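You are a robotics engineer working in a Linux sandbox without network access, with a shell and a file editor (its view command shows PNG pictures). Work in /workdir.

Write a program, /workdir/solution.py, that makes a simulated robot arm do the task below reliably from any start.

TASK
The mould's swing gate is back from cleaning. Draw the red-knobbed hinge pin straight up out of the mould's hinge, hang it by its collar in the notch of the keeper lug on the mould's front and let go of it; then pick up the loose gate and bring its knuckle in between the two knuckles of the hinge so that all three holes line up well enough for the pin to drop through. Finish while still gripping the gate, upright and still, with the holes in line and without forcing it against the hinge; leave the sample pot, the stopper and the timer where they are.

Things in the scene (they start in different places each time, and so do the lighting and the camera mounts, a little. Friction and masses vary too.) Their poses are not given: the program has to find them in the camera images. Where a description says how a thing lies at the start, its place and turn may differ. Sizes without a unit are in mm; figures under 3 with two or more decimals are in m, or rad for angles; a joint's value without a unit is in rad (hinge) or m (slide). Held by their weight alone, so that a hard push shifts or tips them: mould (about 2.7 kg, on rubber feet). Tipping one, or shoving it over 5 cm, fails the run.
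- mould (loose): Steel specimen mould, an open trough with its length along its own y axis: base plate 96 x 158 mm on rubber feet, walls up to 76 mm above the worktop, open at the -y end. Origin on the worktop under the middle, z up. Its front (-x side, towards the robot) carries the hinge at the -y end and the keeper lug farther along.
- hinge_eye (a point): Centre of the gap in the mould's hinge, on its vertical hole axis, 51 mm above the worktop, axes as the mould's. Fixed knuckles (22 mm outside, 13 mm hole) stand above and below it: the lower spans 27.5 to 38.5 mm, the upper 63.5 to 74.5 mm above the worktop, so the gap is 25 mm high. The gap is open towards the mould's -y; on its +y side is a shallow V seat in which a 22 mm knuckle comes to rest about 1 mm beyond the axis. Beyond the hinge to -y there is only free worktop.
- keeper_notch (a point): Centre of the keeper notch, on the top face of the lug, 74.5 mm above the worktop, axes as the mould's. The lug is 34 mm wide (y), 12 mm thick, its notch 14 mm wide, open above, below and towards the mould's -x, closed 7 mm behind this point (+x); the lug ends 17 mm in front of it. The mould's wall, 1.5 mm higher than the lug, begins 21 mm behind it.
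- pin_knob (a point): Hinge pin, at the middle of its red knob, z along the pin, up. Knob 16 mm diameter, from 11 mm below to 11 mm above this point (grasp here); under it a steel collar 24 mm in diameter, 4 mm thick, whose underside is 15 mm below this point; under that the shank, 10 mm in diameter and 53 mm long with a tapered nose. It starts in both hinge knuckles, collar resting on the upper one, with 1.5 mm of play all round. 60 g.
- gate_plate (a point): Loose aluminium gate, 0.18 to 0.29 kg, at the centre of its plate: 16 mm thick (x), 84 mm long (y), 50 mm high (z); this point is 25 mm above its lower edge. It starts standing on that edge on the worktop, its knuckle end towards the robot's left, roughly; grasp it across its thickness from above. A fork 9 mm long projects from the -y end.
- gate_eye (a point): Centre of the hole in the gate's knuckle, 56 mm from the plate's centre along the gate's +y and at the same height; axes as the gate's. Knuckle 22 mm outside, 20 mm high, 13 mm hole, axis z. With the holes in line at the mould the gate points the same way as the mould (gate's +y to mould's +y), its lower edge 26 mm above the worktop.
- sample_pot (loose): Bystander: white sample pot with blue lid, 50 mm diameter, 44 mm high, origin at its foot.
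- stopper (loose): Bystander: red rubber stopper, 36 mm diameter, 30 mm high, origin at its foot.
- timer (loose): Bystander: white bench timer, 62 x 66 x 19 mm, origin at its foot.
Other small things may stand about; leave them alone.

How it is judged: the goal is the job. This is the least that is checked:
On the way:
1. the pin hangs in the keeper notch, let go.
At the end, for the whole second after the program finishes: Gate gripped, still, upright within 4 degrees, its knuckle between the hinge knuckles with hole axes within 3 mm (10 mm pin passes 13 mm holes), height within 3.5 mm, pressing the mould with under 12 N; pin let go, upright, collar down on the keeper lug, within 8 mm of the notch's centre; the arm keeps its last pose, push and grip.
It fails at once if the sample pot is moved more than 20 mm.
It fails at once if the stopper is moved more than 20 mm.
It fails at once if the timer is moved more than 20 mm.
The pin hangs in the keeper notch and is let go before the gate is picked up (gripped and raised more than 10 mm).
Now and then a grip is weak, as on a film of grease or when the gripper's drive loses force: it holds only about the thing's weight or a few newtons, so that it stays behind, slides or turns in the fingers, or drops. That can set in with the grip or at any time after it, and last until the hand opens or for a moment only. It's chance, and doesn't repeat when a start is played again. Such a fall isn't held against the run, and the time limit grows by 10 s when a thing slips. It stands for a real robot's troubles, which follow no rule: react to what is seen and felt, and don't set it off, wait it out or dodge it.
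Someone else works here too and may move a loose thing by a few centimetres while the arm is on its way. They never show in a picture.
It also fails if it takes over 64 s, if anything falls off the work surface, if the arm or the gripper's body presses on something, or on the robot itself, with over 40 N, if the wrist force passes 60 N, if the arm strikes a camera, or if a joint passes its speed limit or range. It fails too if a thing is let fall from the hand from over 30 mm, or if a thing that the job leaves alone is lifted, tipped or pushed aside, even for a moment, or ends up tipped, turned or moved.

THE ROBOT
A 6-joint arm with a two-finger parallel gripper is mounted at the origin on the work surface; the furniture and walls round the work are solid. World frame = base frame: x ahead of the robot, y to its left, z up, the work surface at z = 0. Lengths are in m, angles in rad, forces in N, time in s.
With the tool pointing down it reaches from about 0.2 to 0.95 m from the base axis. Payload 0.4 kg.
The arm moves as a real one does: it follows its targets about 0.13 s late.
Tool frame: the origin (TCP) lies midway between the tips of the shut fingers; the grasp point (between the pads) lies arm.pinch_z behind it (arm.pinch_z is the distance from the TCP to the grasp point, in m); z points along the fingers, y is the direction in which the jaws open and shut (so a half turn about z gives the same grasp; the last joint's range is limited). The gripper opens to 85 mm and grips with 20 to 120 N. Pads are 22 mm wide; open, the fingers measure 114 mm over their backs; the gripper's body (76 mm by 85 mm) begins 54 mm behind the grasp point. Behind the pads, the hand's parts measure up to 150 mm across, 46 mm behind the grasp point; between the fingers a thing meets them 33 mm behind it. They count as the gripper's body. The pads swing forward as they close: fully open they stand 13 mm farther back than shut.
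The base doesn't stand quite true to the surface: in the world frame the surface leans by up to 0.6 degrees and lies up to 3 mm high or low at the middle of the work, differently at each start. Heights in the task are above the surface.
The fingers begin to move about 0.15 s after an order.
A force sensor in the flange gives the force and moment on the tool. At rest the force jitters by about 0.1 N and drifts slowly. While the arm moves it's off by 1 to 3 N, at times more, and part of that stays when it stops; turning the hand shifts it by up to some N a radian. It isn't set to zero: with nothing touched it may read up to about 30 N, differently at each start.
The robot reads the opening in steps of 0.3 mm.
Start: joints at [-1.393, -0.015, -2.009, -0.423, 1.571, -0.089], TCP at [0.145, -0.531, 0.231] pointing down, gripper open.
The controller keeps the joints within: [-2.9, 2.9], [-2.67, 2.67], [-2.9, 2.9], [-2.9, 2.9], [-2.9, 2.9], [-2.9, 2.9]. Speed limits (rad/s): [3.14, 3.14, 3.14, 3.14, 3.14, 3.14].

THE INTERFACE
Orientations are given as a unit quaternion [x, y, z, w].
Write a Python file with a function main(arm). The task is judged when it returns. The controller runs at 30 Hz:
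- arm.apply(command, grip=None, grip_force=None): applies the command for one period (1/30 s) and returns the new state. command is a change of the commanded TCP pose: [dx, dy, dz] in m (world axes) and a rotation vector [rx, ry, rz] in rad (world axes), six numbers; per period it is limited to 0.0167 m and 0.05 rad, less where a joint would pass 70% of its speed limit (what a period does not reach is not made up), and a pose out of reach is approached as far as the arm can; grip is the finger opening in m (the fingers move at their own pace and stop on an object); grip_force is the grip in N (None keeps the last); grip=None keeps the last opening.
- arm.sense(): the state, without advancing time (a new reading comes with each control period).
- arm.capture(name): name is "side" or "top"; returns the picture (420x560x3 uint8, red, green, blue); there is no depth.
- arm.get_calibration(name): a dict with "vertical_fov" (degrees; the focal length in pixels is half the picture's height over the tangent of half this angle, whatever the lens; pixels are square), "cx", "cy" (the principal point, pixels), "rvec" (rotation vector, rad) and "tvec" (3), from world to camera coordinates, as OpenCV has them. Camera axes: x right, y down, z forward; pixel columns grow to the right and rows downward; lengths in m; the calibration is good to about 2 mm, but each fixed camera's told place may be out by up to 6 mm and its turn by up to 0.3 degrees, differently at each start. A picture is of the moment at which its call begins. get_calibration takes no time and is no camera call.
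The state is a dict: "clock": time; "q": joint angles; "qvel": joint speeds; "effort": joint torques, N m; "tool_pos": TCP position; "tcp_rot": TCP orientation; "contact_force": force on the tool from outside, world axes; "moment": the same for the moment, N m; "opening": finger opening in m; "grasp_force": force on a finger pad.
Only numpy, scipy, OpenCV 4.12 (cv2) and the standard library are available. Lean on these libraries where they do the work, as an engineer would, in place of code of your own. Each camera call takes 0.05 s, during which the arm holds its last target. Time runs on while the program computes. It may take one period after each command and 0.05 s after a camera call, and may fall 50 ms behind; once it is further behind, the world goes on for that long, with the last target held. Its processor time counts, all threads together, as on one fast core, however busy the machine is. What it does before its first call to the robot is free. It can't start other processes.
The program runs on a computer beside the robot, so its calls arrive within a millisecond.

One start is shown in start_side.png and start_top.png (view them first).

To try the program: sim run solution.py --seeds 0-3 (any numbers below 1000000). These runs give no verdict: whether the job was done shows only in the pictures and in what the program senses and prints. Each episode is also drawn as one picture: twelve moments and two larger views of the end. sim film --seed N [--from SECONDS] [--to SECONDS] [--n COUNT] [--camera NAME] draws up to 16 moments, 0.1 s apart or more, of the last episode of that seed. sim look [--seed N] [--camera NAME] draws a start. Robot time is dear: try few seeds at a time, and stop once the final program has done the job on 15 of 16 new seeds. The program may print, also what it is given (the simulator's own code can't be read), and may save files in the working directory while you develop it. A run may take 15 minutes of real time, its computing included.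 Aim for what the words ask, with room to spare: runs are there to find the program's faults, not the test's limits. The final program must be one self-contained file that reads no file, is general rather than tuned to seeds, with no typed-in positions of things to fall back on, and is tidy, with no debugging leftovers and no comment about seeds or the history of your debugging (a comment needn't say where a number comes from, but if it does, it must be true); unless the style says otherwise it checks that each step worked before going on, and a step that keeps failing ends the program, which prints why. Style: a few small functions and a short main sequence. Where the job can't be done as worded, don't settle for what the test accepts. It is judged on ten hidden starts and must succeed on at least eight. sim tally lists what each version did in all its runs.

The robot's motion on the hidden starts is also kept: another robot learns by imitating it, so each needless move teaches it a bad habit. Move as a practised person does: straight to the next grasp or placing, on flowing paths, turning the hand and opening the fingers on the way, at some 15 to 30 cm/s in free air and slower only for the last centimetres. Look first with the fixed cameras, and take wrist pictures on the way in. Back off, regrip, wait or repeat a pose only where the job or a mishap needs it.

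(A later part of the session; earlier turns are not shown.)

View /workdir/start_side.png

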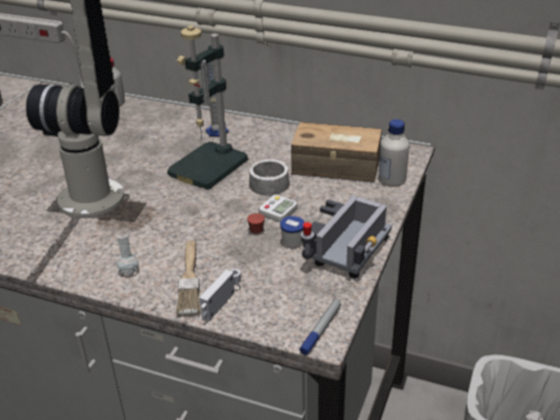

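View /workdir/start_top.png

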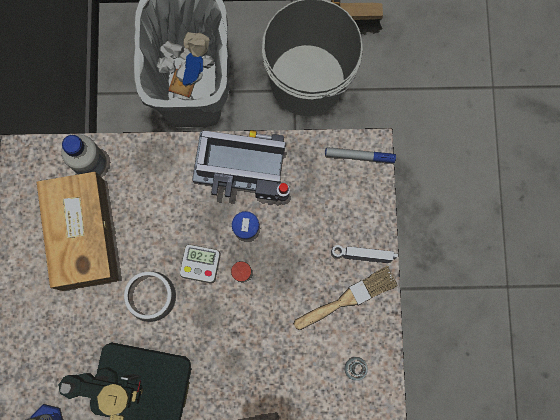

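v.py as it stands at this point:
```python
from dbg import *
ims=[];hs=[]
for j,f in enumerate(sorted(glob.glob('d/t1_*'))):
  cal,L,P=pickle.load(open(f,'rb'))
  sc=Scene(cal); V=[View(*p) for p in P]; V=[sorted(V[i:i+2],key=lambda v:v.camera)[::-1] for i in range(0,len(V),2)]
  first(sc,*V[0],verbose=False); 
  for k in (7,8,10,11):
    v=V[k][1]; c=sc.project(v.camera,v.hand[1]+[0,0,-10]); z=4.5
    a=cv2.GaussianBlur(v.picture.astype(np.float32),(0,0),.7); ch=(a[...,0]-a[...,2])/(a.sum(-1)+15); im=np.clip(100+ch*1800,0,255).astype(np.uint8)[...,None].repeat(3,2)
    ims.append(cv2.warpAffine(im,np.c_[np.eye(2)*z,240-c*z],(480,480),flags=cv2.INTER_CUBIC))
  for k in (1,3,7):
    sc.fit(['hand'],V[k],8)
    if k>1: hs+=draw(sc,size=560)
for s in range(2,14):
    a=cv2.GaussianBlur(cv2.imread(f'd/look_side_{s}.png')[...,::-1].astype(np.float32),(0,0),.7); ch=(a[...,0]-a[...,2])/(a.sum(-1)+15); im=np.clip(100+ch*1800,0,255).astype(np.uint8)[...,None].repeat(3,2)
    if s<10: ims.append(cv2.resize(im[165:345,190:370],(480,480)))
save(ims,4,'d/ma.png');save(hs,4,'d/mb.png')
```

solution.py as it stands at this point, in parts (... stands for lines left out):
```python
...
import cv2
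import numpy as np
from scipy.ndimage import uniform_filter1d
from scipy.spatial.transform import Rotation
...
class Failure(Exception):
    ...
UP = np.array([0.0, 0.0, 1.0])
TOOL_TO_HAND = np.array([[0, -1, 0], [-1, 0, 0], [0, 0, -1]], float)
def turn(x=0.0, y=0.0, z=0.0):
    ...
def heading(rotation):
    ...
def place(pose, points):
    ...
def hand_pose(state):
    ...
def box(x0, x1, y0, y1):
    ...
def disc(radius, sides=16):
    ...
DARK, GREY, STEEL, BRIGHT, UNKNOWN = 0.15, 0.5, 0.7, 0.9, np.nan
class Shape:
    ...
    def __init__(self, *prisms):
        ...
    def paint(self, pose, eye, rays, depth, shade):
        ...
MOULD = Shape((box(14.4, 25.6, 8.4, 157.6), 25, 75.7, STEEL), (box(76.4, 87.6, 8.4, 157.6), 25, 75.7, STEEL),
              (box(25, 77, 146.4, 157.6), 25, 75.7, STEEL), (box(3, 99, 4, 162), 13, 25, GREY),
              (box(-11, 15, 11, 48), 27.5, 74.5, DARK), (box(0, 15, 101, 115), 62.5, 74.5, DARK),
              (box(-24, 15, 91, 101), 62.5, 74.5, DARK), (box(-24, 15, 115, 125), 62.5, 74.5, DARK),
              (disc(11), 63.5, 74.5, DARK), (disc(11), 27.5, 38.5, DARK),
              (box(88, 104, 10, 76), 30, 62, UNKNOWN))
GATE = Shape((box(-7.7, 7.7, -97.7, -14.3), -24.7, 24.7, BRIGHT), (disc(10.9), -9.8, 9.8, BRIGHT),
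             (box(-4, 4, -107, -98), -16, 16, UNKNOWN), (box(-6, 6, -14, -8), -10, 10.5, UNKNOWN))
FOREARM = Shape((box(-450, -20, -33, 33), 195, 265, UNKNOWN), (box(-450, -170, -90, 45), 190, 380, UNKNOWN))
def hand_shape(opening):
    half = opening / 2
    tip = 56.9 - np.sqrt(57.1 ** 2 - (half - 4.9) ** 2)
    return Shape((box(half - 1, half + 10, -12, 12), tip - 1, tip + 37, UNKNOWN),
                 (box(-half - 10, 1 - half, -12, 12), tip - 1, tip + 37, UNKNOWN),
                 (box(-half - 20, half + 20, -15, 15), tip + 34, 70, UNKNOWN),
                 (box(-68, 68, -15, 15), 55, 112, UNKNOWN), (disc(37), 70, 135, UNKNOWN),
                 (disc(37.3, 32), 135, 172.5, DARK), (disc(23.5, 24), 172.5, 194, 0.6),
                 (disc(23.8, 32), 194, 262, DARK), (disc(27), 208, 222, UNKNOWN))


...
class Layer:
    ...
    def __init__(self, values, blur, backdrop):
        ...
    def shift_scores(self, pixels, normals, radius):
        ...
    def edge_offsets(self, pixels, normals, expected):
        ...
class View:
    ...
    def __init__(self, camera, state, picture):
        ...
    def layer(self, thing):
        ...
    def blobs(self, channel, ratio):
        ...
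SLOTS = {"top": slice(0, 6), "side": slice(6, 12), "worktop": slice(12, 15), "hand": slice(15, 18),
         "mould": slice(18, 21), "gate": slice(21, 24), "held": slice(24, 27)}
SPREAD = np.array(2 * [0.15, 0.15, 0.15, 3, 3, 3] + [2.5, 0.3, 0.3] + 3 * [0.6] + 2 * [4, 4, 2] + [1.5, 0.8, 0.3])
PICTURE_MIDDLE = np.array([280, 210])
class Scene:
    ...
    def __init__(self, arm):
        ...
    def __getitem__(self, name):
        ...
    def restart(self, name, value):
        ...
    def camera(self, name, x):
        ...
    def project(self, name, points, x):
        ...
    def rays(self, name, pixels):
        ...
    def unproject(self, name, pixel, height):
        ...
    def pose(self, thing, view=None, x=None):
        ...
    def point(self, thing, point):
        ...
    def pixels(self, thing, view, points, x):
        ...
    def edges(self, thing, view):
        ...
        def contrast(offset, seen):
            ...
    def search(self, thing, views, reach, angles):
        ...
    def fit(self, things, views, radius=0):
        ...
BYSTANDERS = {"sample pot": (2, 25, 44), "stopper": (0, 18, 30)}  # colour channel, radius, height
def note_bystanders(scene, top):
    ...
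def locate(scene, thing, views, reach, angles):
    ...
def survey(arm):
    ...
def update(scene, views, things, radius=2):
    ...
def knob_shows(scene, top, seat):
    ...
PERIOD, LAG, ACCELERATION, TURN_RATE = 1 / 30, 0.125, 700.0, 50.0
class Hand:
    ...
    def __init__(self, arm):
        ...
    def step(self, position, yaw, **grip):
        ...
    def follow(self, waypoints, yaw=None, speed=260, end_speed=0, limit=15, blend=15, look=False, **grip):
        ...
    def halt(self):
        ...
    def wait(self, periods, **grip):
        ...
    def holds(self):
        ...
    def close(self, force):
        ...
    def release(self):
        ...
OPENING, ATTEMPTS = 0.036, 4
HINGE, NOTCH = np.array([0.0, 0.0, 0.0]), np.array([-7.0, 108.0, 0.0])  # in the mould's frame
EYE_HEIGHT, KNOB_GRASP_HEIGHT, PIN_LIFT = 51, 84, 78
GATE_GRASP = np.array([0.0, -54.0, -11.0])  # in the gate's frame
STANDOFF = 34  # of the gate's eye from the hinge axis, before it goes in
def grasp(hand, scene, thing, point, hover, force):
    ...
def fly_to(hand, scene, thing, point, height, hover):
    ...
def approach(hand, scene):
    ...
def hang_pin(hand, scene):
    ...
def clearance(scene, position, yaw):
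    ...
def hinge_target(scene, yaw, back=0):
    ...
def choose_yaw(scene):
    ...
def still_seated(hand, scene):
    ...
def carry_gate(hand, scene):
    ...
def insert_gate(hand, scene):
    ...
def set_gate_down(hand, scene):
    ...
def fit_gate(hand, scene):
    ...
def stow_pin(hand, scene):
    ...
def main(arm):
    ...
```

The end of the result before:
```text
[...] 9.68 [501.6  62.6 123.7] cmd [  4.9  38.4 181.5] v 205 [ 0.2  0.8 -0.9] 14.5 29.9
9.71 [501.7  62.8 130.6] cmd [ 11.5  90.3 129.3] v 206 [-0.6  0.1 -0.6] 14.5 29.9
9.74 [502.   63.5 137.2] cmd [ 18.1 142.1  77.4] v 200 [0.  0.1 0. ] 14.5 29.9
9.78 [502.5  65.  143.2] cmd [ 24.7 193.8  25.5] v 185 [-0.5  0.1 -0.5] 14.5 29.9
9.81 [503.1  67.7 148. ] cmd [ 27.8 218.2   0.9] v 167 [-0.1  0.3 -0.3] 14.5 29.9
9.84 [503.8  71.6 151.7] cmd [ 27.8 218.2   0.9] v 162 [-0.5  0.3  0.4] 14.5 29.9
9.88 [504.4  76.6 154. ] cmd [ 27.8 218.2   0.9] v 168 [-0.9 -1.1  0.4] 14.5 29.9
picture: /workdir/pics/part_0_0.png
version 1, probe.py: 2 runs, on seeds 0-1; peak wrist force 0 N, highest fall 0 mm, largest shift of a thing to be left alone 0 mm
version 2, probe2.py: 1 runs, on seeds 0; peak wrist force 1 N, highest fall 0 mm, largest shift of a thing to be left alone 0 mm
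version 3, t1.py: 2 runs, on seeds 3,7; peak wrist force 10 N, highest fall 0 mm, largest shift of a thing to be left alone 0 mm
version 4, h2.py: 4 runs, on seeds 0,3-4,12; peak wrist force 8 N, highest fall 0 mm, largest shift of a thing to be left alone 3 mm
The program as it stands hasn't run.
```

```bash
cd /workdir; cat > v.py <<'E'
import pickle,glob,numpy as np,cv2
from scipy.spatial.transform import Rotation as Rot
np.set_printoptions(precision=2,suppress=True,linewidth=170)
ims=[]
for f in sorted(glob.glob('d/r_*')):
    cal,L,P,out=pickle.load(open(f,'rb'))
    C=np.array([.145,-.531,.231])+np.cumsum([c[:3] for s,c,k in L],0); M=np.array([s['tool_pos'] for s,c,k in L])
    e=(M[4:]-C[:-4])*1e3; print(f,'start',(P[0][1]['tool_pos']-[.145,-.531,.231])*1e3,(M[0]-[.145,-.531,.231])*1e3,'median',np.median(e[-300:],0),'tilt',Rot.from_quat([s['tcp_rot'] for s,c,k in L[-300:]]).apply([0,0,1]).mean(0)[:2]*57.3)
    T=[p[2] for p in P if p[0]=='top']; a=cv2.cvtColor(T[0],cv2.COLOR_RGB2GRAY); b=cv2.cvtColor(T[-1],cv2.COLOR_RGB2GRAY)
    ims.append(cv2.resize(np.dstack([a,b,b])[100:360,130:450],None,fx=3,fy=3,interpolation=cv2.INTER_CUBIC))
cv2.imwrite('d/m.png',np.vstack([np.hstack(ims[:2]),np.hstack(ims[2:4])]))
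E
python3 v.py
```

View /workdir/d/m.png

View /workdir/pics/film_9_0.png

View /workdir/pics/film_9_4.png

```text
d/r_13792_475785.pkl start [ 1.13  2.98 -2.3 ] [ 1.1   3.   -2.29] median [0.12 0.38 0.46] tilt [-0.17 -0.42]
d/r_13794_499849.pkl start [-1.48  2.34 -2.3 ] [-1.48  2.37 -2.3 ] median [0.01 0.4  0.37] tilt [-0.19 -0.38]
d/r_13805_495659.pkl start [-0.04  2.68 -2.27] [-0.03  2.71 -2.31] median [-0.05  0.3   0.41] tilt [ 0.03 -0.44]
d/r_13807_482992.pkl start [ 1.1   2.97 -2.3 ] [ 1.1   2.97 -2.26] median [0.05 0.42 0.24] tilt [-0.27 -0.37]
```

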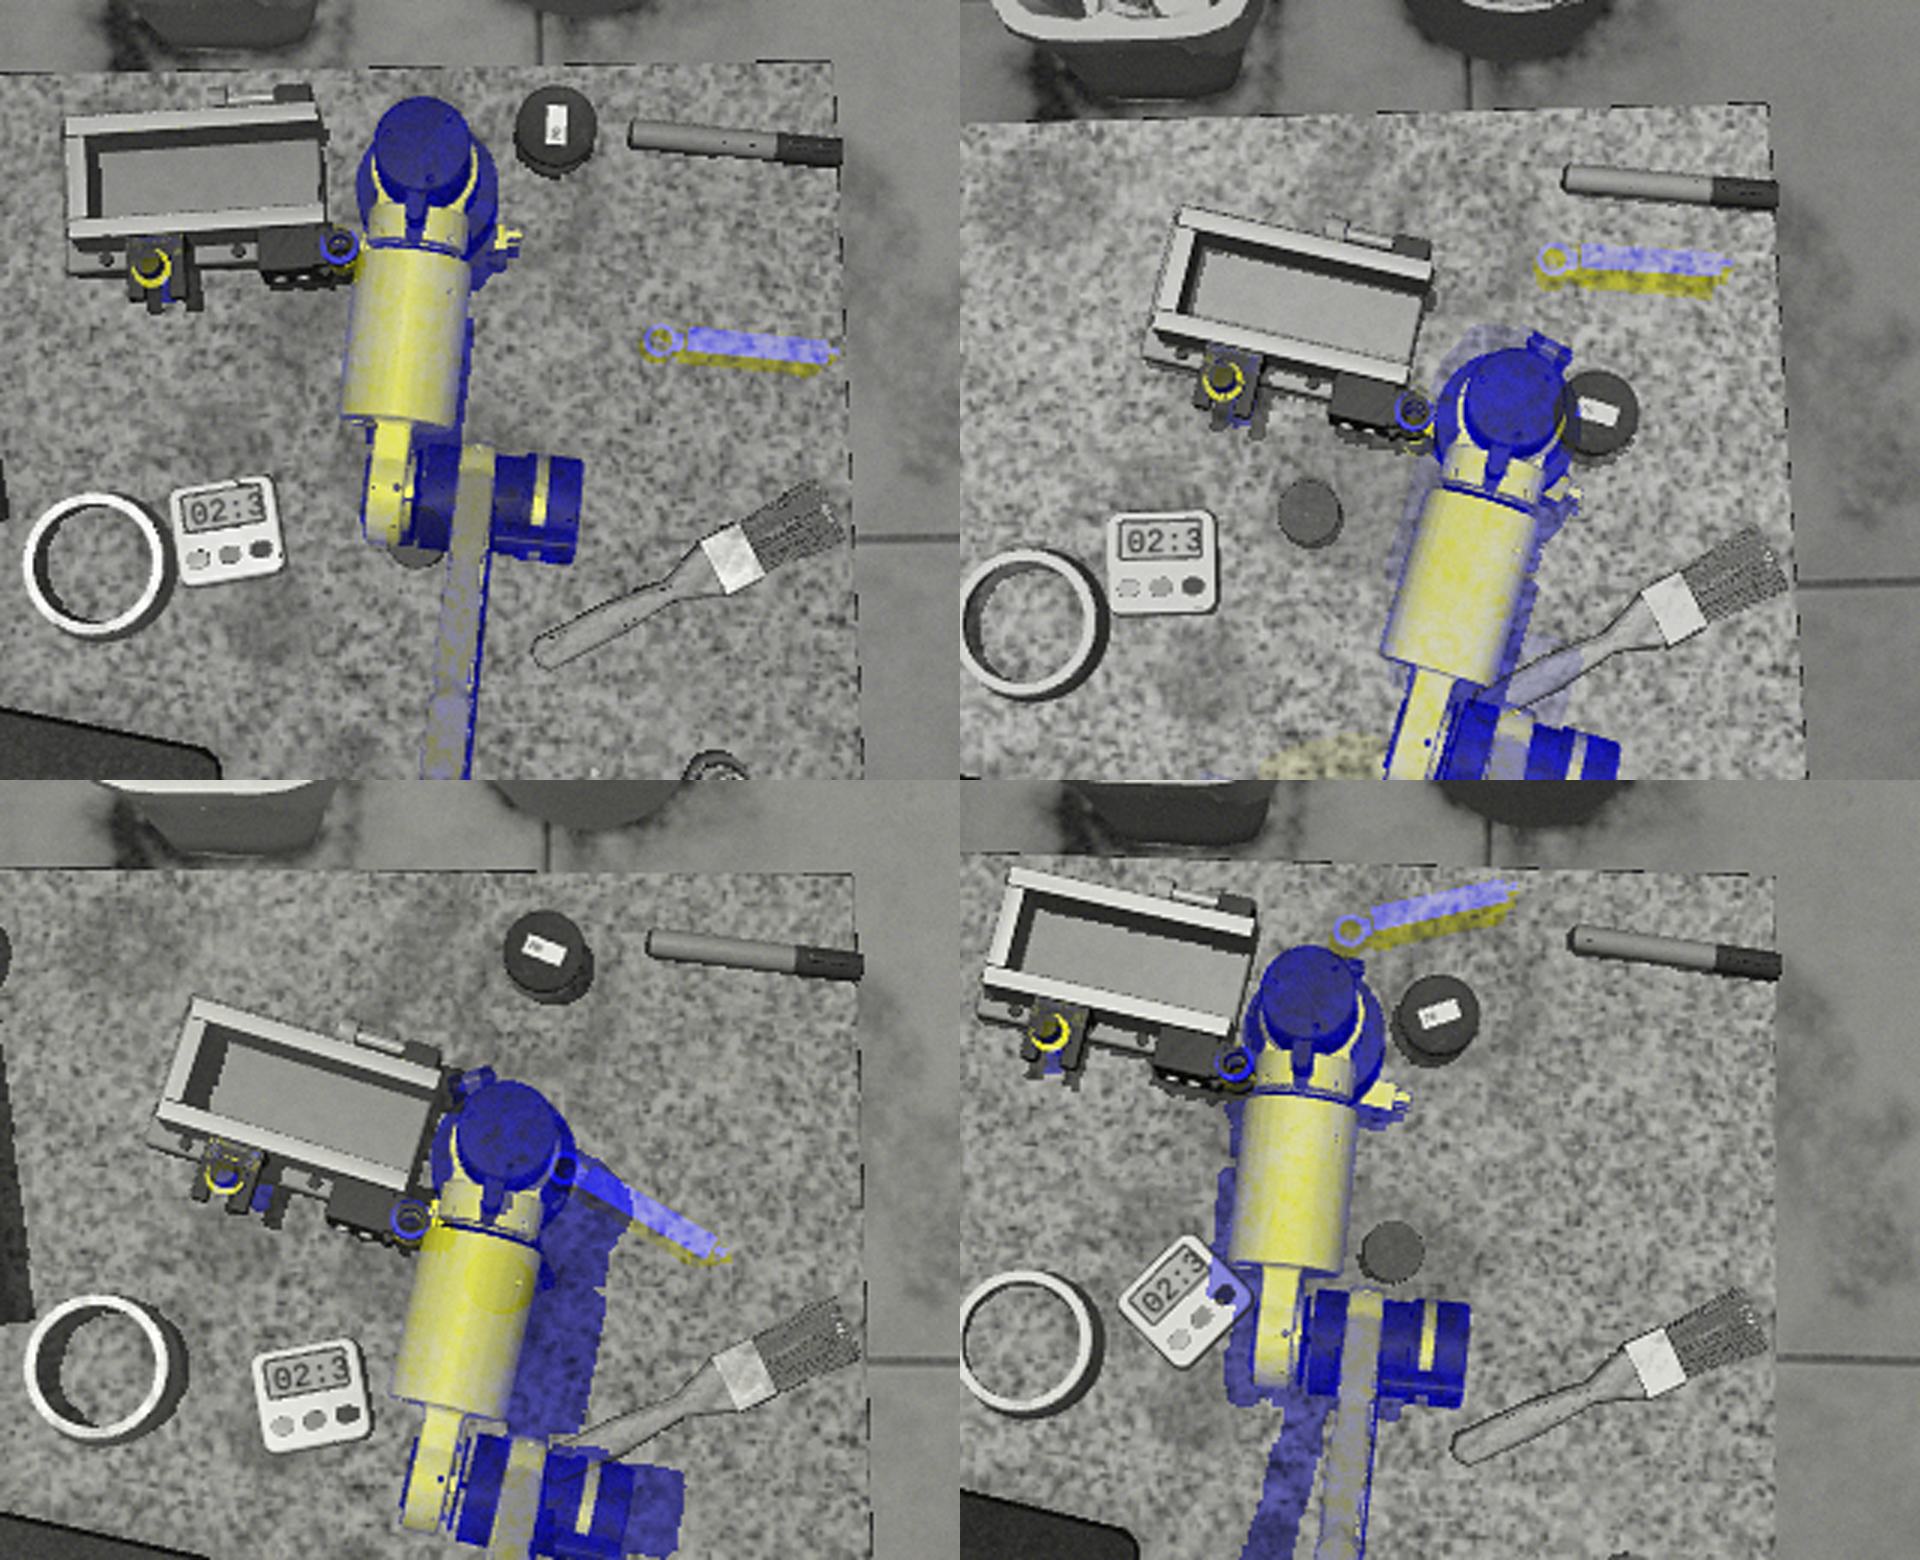

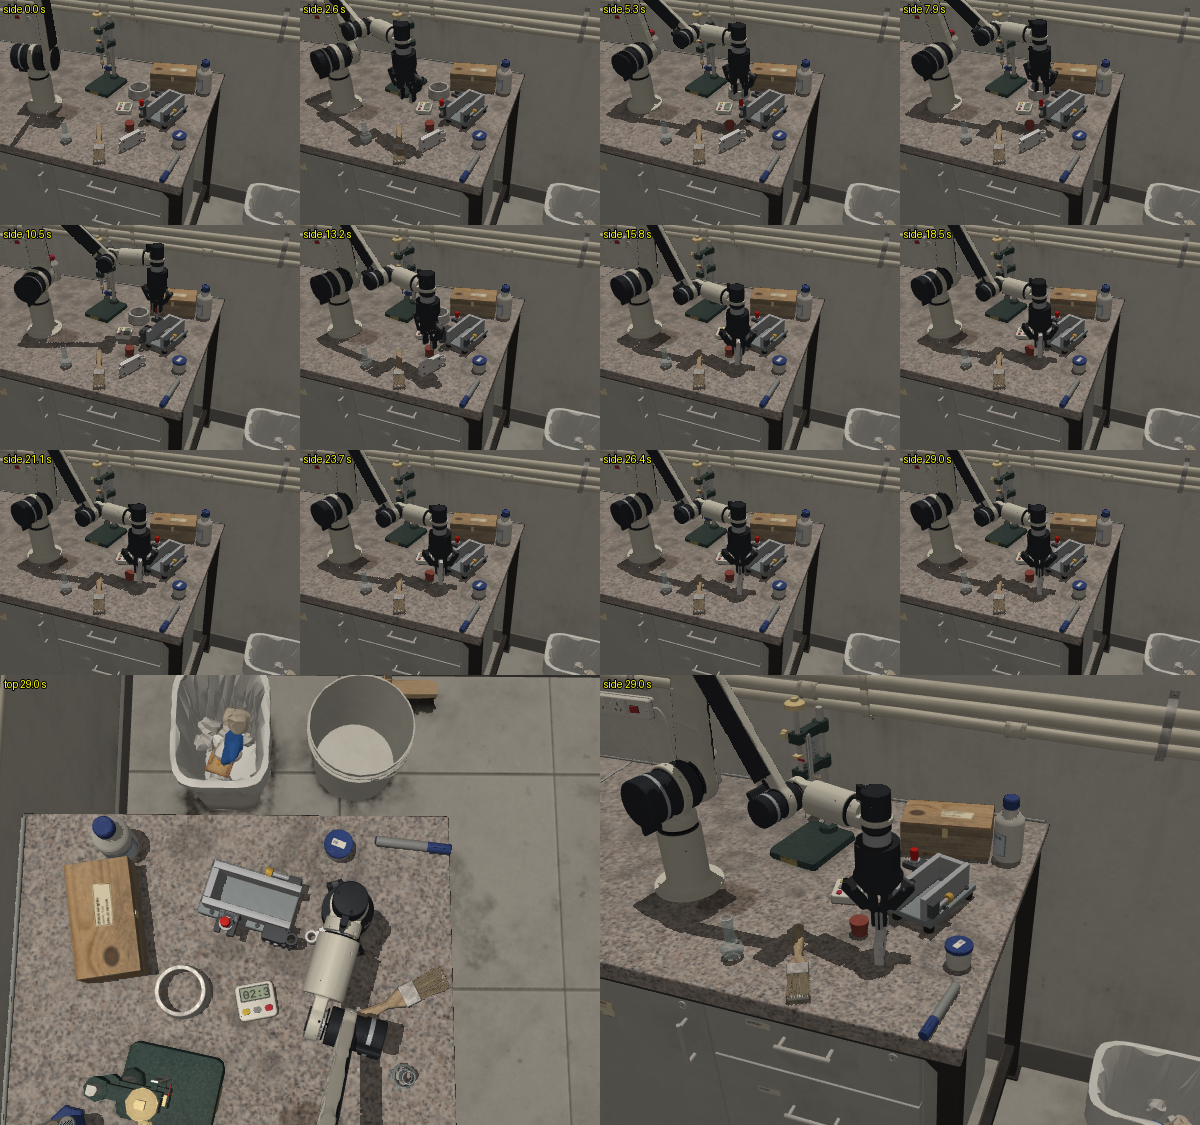

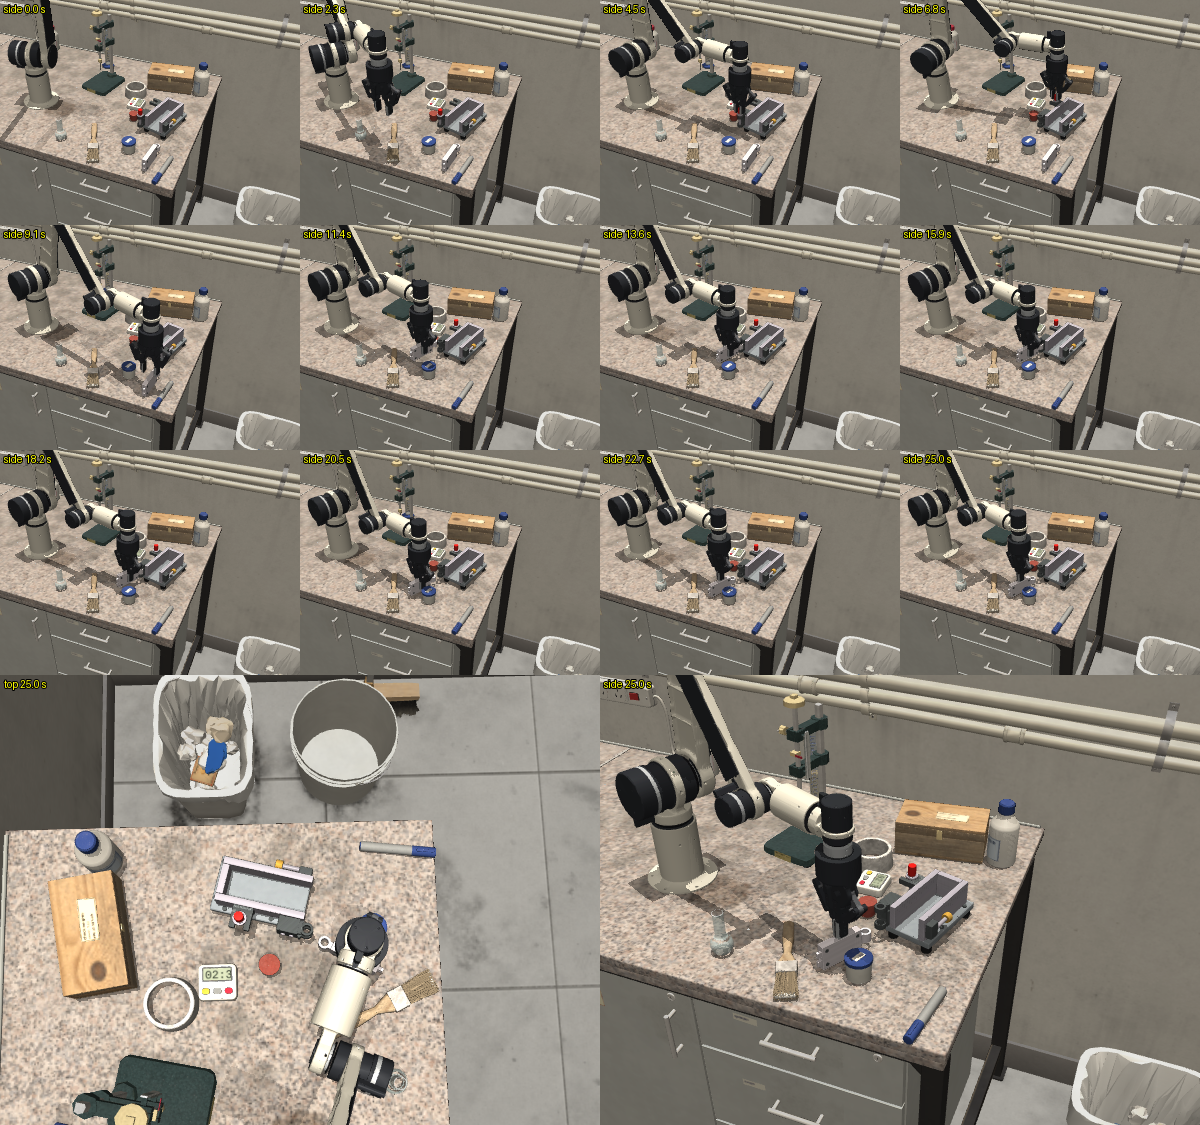

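```bash
cd /workdir; sim film --seed 4 --from 20.5 --to 23 --n 6 --camera side;sim film --seed 0 --from 24.5 --to 27 --n 6 --camera side; cat > rep.py <<'E'
import pickle,glob,sys,numpy as np
np.set_printoptions(precision=2,suppress=True,linewidth=170)
src=open('solution.py').read()
class A:
    def __init__(s,cal,P): s.cal=cal; s.P=P; s.i=0
    def get_calibration(s,c): return s.cal[c]
    def sense(s): return s.P[s.i][1]
    def capture(s,c): s.i+=1; return s.P[s.i-1][2]
R=[pickle.load(open(f,'rb')) for f in sorted(glob.glob('d/r_*'))]
def run(subs,verbose=False):
    t=src
    for a,b in subs: assert a in t,a; t=t.replace(a,b)
    g={}; exec(t,g); X=[];E=[]
    for cal,L,P,out in R:
        sc=g['survey'](A(cal,P)); V=[g['View'](*p) for p in P]
        for i in range(2,len(V)-6,2): g['update'](sc,V[i:i+2],['mould']+(['gate'] if i>4 else []),10 if i==2 else 2)
        X.append(sc.x[:15].copy())
        if out and 'table' in out:
            p=out['table']; sc.x[21:23]=p[:2]; E.append(p[2]-sc.point('gate',[0,0,-25])[2])
    X=np.array(X); print(subs,'\n err',np.array(E),'mean',X.mean(0),'chi %.2f'%((X/g['SPREAD'][:15])**2).mean())
    if verbose: print(X)
def dims(cap,ad,body,r=23.8,rb=37.3): return [('(disc(37.3, 32), 135, 172.5, DARK), (disc(23.5, 24), 172.5, 194, 0.6)',f'(disc({rb}, 32), 135, {body}, DARK), (disc({r-.3}, 24), {body}, {ad}, 0.6)'),('disc(23.8, 32), 194, 262',f'disc({r}, 32), {ad}, {cap}')]
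if __name__=='__main__':
    run([],1)
    run(dims(264,196,174.5),1); run(dims(263.3,196.3,174.8),1); run(dims(263.3,196.3,174.8,23.4,37),1)
E
python3 rep.py | grep -v '^\[(' 
```

View /workdir/pics/part_4_0.png

```text
picture: /workdir/pics/part_1_4.png
picture: /workdir/pics/part_2_0.png
[] 
 err [2.16 2.15 2.26 3.05] mean [ 0.01  0.09  0.07 -1.95 -0.02 -0.3   0.06 -0.06 -0.06 -0.06  0.5   3.64 -1.45  0.21  0.  ] chi 0.76
[[ 0.01  0.16 -0.12  0.6  -0.96 -1.74 -0.1   0.17 -0.02  0.48  0.72  3.78 -4.75  0.02 -0.63]
 [-0.17  0.07  0.13 -2.76  1.96  2.78  0.09 -0.1  -0.09 -1.33  1.33  1.17  0.41  0.15  0.67]
 [ 0.07  0.14  0.11 -2.84 -3.1  -1.56  0.2  -0.08 -0.04  1.06  1.18  5.42  0.46  0.45  0.03]
 [ 0.1  -0.01  0.15 -2.78  2.02 -0.67  0.06 -0.22 -0.08 -0.46 -1.22  4.2  -1.92  0.22 -0.07]]
 err [0.23 0.26 0.31 1.18] mean [ 0.01  0.1   0.06 -2.17  0.33  1.05  0.04 -0.06 -0.06 -0.03  1.65  4.52  0.46  0.23  0.  ] chi 0.83
[[ 0.02  0.18 -0.12  0.36 -0.6  -0.45 -0.12  0.16 -0.02  0.5   1.89  4.5  -2.81  0.03 -0.62]
 [-0.17  0.08  0.12 -2.99  2.29  3.99  0.08 -0.1  -0.09 -1.34  2.48  2.07  2.32  0.17  0.68]
 [ 0.08  0.15  0.11 -3.02 -2.67 -0.14  0.18 -0.08 -0.05  1.1   2.37  6.47  2.4   0.45  0.05]
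 [ 0.1  -0.    0.15 -3.03  2.31  0.79  0.04 -0.23 -0.07 -0.39 -0.14  5.05 -0.05  0.25 -0.09]]
 err [0.15 0.16 0.07 1.16] mean [ 0.    0.11  0.07 -2.23  0.15  0.89  0.05 -0.07 -0.06  0.18  1.86  3.64  0.56  0.2   0.  ] chi 0.78
[[ 0.01  0.18 -0.12  0.34 -0.8  -0.63 -0.12  0.16 -0.02  0.68  1.97  3.93 -2.73  0.02 -0.62]
 [-0.17  0.08  0.12 -3.02  2.19  3.88  0.08 -0.11 -0.1  -1.22  2.78  1.45  2.4   0.15  0.68]
 [ 0.07  0.16  0.13 -3.09 -2.79 -0.19  0.18 -0.1  -0.05  1.6   2.7   5.24  2.6   0.42  0.04]
 [ 0.09  0.    0.15 -3.14  1.99  0.49  0.04 -0.23 -0.08 -0.35 -0.01  3.95 -0.03  0.23 -0.09]]
 err [ 0.11 -0.07 -0.07  1.03] mean [-0.02  0.12  0.07 -2.4  -0.53  0.52  0.05 -0.08 -0.06  0.56  2.18  2.62  0.69  0.19 -0.01] chi 0.77
[[ 0.    0.19 -0.11  0.41 -1.19 -0.72 -0.12  0.14 -0.01  1.22  2.22  2.84 -2.7   0.01 -0.62]
 [-0.19  0.09  0.11 -3.17  1.48  3.43  0.09 -0.1  -0.12 -1.17  3.08  0.74  2.62  0.15  0.67]
 [ 0.05  0.19  0.13 -3.6  -3.55 -0.63  0.19 -0.12 -0.04  2.23  3.13  4.14  2.74  0.4   0.04]
 [ 0.06  0.01  0.16 -3.23  1.14  0.01  0.04 -0.24 -0.06 -0.04  0.29  2.75  0.11  0.22 -0.11]]
```

```text
The path /workdir/pics/part_4_0.png does not exist. Please provide a valid path.
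```

View /workdir/pics/part_1_4.png

```bash
cd /workdir; cat > v.py <<'E'
from rep import *
import cv2
g={};exec(src,g)
for f,(cal,L,P,out) in zip(sorted(glob.glob('d/r_*')),R):
    sc=g['survey'](A(cal,P)); print(f,sc.bystanders)
    for p in P:
        v=g['View'](*p)
        if p[0]=='top':
            sc.bystanders={}; g['note_bystanders'](sc,v); print('  ',round(p[1]['clock'],1),sc.bystanders,[(c.round(),round(r,1)) for c,r in v.blobs(0,1.6) if r>2])
cal,L,P,out=R[2]; S=[p[2] for p in P if p[0]=='side']
a=S[0][200:280,210:310];b=S[-1][200:280,210:310]
cv2.imwrite('d/m.png',cv2.resize(np.hstack([a,b,cv2.absdiff(a,b)*2])[...,::-1],None,fx=6,fy=6))
for cal,L,P,out in R[1:3]:
  n=[i for i,l in enumerate(L) if l[2].get('grip')==.036][-1]
  for s,c,k in L[n-6:n+14]: print('%.2f'%s['clock'],s['tool_pos']*1e3,s['contact_force'],round(s['opening']*1e3,1))
E
python3 v.py
```

View /workdir/d/m.png

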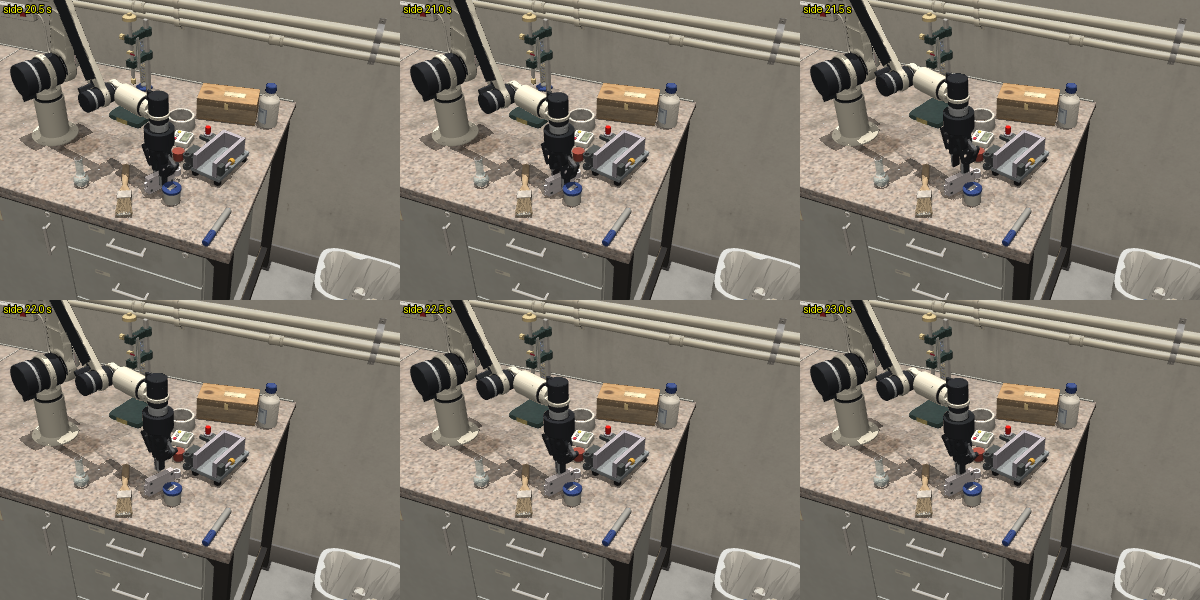

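```text
d/r_13792_475785.pkl {'sample pot': array([314.74, 141.6 ]), 'stopper': array([268.52, 278.9 ])}
   0.1 {'sample pot': array([314.74, 141.6 ]), 'stopper': array([268.52, 278.9 ])} [(array([216., 282.]), 2.9), (array([268., 279.]), 9.7), (array([242., 179.]), 5.2)]
   2.9 {'sample pot': array([314.74, 141.6 ]), 'stopper': array([268.52, 278.9 ])} [(array([216., 282.]), 2.9), (array([268., 279.]), 9.7), (array([242., 179.]), 5.2)]
   3.8 {'sample pot': array([314.89, 141.77])} [(array([216., 282.]), 2.9)]
   7.5 {'sample pot': array([314.74, 141.6 ]), 'stopper': array([268.14, 278.92])} [(array([268., 279.]), 9.8)]
   9.4 {'sample pot': array([314.74, 141.6 ]), 'stopper': array([268.42, 278.84])} [(array([216., 282.]), 2.9), (array([268., 279.]), 9.7), (array([179., 187.]), 5.2)]
   10.8 {'sample pot': array([314.74, 141.6 ]), 'stopper': array([268.5 , 278.89])} [(array([216., 282.]), 2.9), (array([268., 279.]), 9.7), (array([179., 187.]), 5.2)]
   12.0 {'stopper': array([268.26, 278.87])} [(array([216., 282.]), 2.9), (array([179., 187.]), 5.2)]
   13.4 {'sample pot': array([314.89, 141.77])} [(array([216., 282.]), 2.9), (array([179., 187.]), 5.2)]
d/r_13794_499849.pkl {'sample pot': array([341.79, 237.25]), 'stopper': array([245.95, 270.5 ])}
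   0.1 {'sample pot': array([341.79, 237.25]), 'stopper': array([245.95, 270.5 ])} [(array([207., 295.]), 3.1), (array([246., 270.]), 10.0), (array([281., 235.]), 5.2)]
   2.6 {'sample pot': array([341.79, 237.25]), 'stopper': array([245.95, 270.5 ])} [(array([207., 295.]), 3.2), (array([246., 270.]), 10.0), (array([281., 235.]), 5.2)]
   3.4 {'sample pot': array([341.79, 237.25]), 'stopper': array([245.95, 270.5 ])} [(array([207., 295.]), 3.2), (array([246., 270.]), 10.0)]
   7.2 {'sample pot': array([341.79, 237.25]), 'stopper': array([246., 270.])} [(array([246., 270.]), 9.9)]
   8.8 {'stopper': array([245.95, 270.5 ])} [(array([207., 295.]), 3.1), (array([246., 270.]), 10.0), (array([217., 225.]), 4.9)]
   10.4 {'stopper': array([245.95, 270.5 ])} [(array([207., 295.]), 3.1), (array([246., 270.]), 10.0), (array([217., 225.]), 4.9)]
   11.7 {'stopper': array([245.95, 270.5 ])} [(array([207., 295.]), 3.1), (array([246., 270.]), 10.0), (array([216., 225.]), 5.1)]
   13.1 {'stopper': array([245.95, 270.5 ])} [(array([207., 295.]), 3.2), (array([246., 270.]), 10.0), (array([217., 225.]), 4.9)]
d/r_13805_495659.pkl {'sample pot': array([311.08, 156.7 ]), 'stopper': array([294.94, 266.61])}
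   0.1 {'sample pot': array([311.08, 156.7 ]), 'stopper': array([294.94, 266.61])} [(array([245., 311.]), 3.2), (array([295., 267.]), 9.9), (array([266., 244.]), 5.1)]
   2.6 {'sample pot': array([310.94, 156.82]), 'stopper': array([294.94, 266.61])} [(array([245., 311.]), 3.2), (array([295., 267.]), 9.9), (array([266., 244.]), 5.1)]
   3.5 {'sample pot': array([311.  , 156.68]), 'stopper': array([294.66, 266.48])} [(array([295., 267.]), 9.9)]
   5.4 {'sample pot': array([310.98, 156.73]), 'stopper': array([294.82, 266.47])} [(array([295., 266.]), 9.6)]
   6.6 {'sample pot': array([311.02, 156.63]), 'stopper': array([294.94, 266.61])} [(array([245., 311.]), 3.2), (array([295., 267.]), 9.9), (array([266., 245.]), 5.2)]
   7.9 {'sample pot': array([310.98, 156.73]), 'stopper': array([294.68, 266.46])} [(array([295., 267.]), 9.6)]
   11.8 {'sample pot': array([311.  , 156.78]), 'stopper': array([295. , 266.5])} [(array([295., 267.]), 9.9)]
   13.4 {'sample pot': array([310.94, 156.82]), 'stopper': array([295. , 266.5])} [(array([245., 311.]), 3.2), (array([295., 267.]), 9.9), (array([204., 230.]), 5.3)]
   14.8 {'sample pot': array([310.98, 156.73]), 'stopper': array([294.94, 266.61])} [(array([245., 311.]), 3.2), (array([295., 267.]), 10.0), (array([204., 230.]), 5.3)]
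   15.9 {'sample pot': array([310.98, 156.73])} [(array([245., 311.]), 3.2), (array([204., 230.]), 5.3)]
   17.3 {'sample pot': array([311.  , 156.68])} [(array([245., 311.]), 3.2), (array([204., 230.]), 5.3)]
d/r_13807_482992.pkl {'sample pot': array([289.25, 178.01]), 'stopper': array([273.8, 256.8])}
   0.1 {'sample pot': array([289.25, 178.01]), 'stopper': array([273.8, 256.8])} [(array([218., 271.]), 3.2), (array([274., 257.]), 9.7), (array([220., 192.]), 4.9)]
   3.0 {'sample pot': array([289.14, 177.89])} [(array([218., 271.]), 3.2), (array([220., 192.]), 4.9)]
   3.8 {'sample pot': array([289.18, 178.  ])} []
   5.7 {'sample pot': array([289.16, 177.94])} []
   7.0 {'stopper': array([274.07, 256.86])} [(array([218., 271.]), 3.2), (array([274., 257.]), 9.4), (array([220., 192.]), 5.1)]
   8.4 {'sample pot': array([289.18, 178.  ])} []
   12.3 {'sample pot': array([289.18, 178.  ]), 'stopper': array([273.76, 256.71])} [(array([218., 271.]), 3.4), (array([274., 257.]), 9.7)]
   13.9 {'stopper': array([273.87, 256.62])} [(array([218., 271.]), 3.2), (array([274., 257.]), 9.5), (array([158., 182.]), 5.0)]
   15.5 {'stopper': array([273.87, 256.62])} [(array([218., 271.]), 3.2), (array([274., 257.]), 9.4), (array([158., 182.]), 5.1)]
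   16.6 {} [(array([218., 271.]), 3.2), (array([158., 182.]), 5.0)]
   18.1 {'sample pot': array([289.18, 178.  ]), 'stopper': array([273.5, 256.5])} [(array([218., 271.]), 3.2), (array([274., 257.]), 9.7), (array([158., 182.]), 5.0)]
20.60 [ 407.92 -119.24   18.3 ] [-5.38  0.85 -3.38] 15.1
20.63 [ 407.91 -119.29   17.05] [-6.14  1.   -3.49] 15.1
20.67 [ 407.81 -119.33   15.96] [-5.87  1.47 -3.8 ] 15.1
20.70 [ 407.72 -119.33   15.17] [-5.87  1.52 -4.  ] 15.1
20.73 [ 407.75 -119.37   14.72] [-6.15  1.32 -3.61] 15.1
20.77 [ 407.82 -119.43   14.45] [-6.63  1.5  -2.41] 16.5
20.80 [ 408.2  -119.55   14.58] [-5.62  0.71 -0.54] 21.2
20.83 [ 408.27 -119.54   14.53] [-5.9   1.   -0.81] 25.9
20.87 [ 408.26 -119.47   14.5 ] [-5.84  0.96 -0.81] 31.0
20.90 [ 408.32 -119.28   14.54] [-5.82  0.9  -1.09] 35.2
20.93 [ 408.14 -119.02   14.88] [-6.28  1.17 -1.92] 36.0
20.97 [ 407.9  -118.75   15.84] [-5.84  1.04 -1.76] 36.0
21.00 [ 407.57 -118.48   17.48] [-6.6   1.77 -2.28] 36.0
21.03 [ 407.2  -118.29   19.88] [-6.69  1.46 -2.09] 36.0
21.07 [ 406.73 -118.08   22.91] [-6.58  1.14 -1.92] 36.0
21.10 [ 406.38 -117.98   26.71] [-6.95  2.04 -2.01] 36.0
21.13 [ 406.39 -117.97   31.36] [-6.63  1.76 -1.78] 36.0
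21.17 [ 406.59 -118.03   36.44] [-6.46  1.39 -1.91] 36.0
21.20 [ 406.86 -118.14   41.59] [-5.39  1.37 -1.71] 36.0
21.23 [ 407.09 -118.24   46.52] [-5.8   0.91 -1.58] 36.0
24.66 [447.6  -80.63  18.21] [ 1.83  5.52 -9.02] 15.1
24.69 [447.27 -80.56  16.72] [ 1.36  5.26 -9.54] 15.1
24.73 [446.88 -80.48  15.38] [ 0.54  4.9  -9.62] 15.1
24.76 [446.51 -80.38  14.35] [  0.99   5.06 -10.33] 15.1
24.79 [446.83 -80.45  14.17] [ 0.3   5.21 -5.28] 15.1
24.82 [446.99 -80.59  14.01] [ 1.91  4.97 -8.01] 16.5
24.86 [446.82 -80.66  13.69] [ 2.16  4.84 -7.45] 21.2
24.89 [446.82 -80.72  13.55] [ 1.88  4.94 -7.48] 25.9
24.93 [446.72 -80.8   13.46] [ 1.61  4.93 -7.23] 31.0
24.96 [446.65 -80.89  13.45] [ 1.8   4.87 -7.68] 35.2
24.99 [446.37 -80.95  13.71] [ 2.04  4.18 -7.97] 36.0
25.02 [445.99 -80.95  14.59] [ 2.52  4.22 -8.76] 36.0
25.06 [445.64 -80.98  16.22] [ 2.42  4.44 -8.43] 36.0
25.09 [445.26 -81.01  18.65] [ 2.57  5.04 -9.03] 36.0
25.12 [444.78 -81.04  21.73] [ 2.32  4.18 -8.82] 36.0
25.16 [444.24 -81.04  25.49] [ 2.12  3.91 -8.02] 36.0
25.19 [443.61 -80.99  29.73] [ 2.01  4.15 -8.82] 36.0
25.23 [443.42 -80.98  34.53] [ 2.55  3.4  -7.99] 36.0
25.26 [443.51 -80.93  39.55] [ 2.48  3.56 -7.58] 36.0
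25.29 [443.7  -80.86  44.43] [ 2.46  4.49 -7.08] 36.0
```

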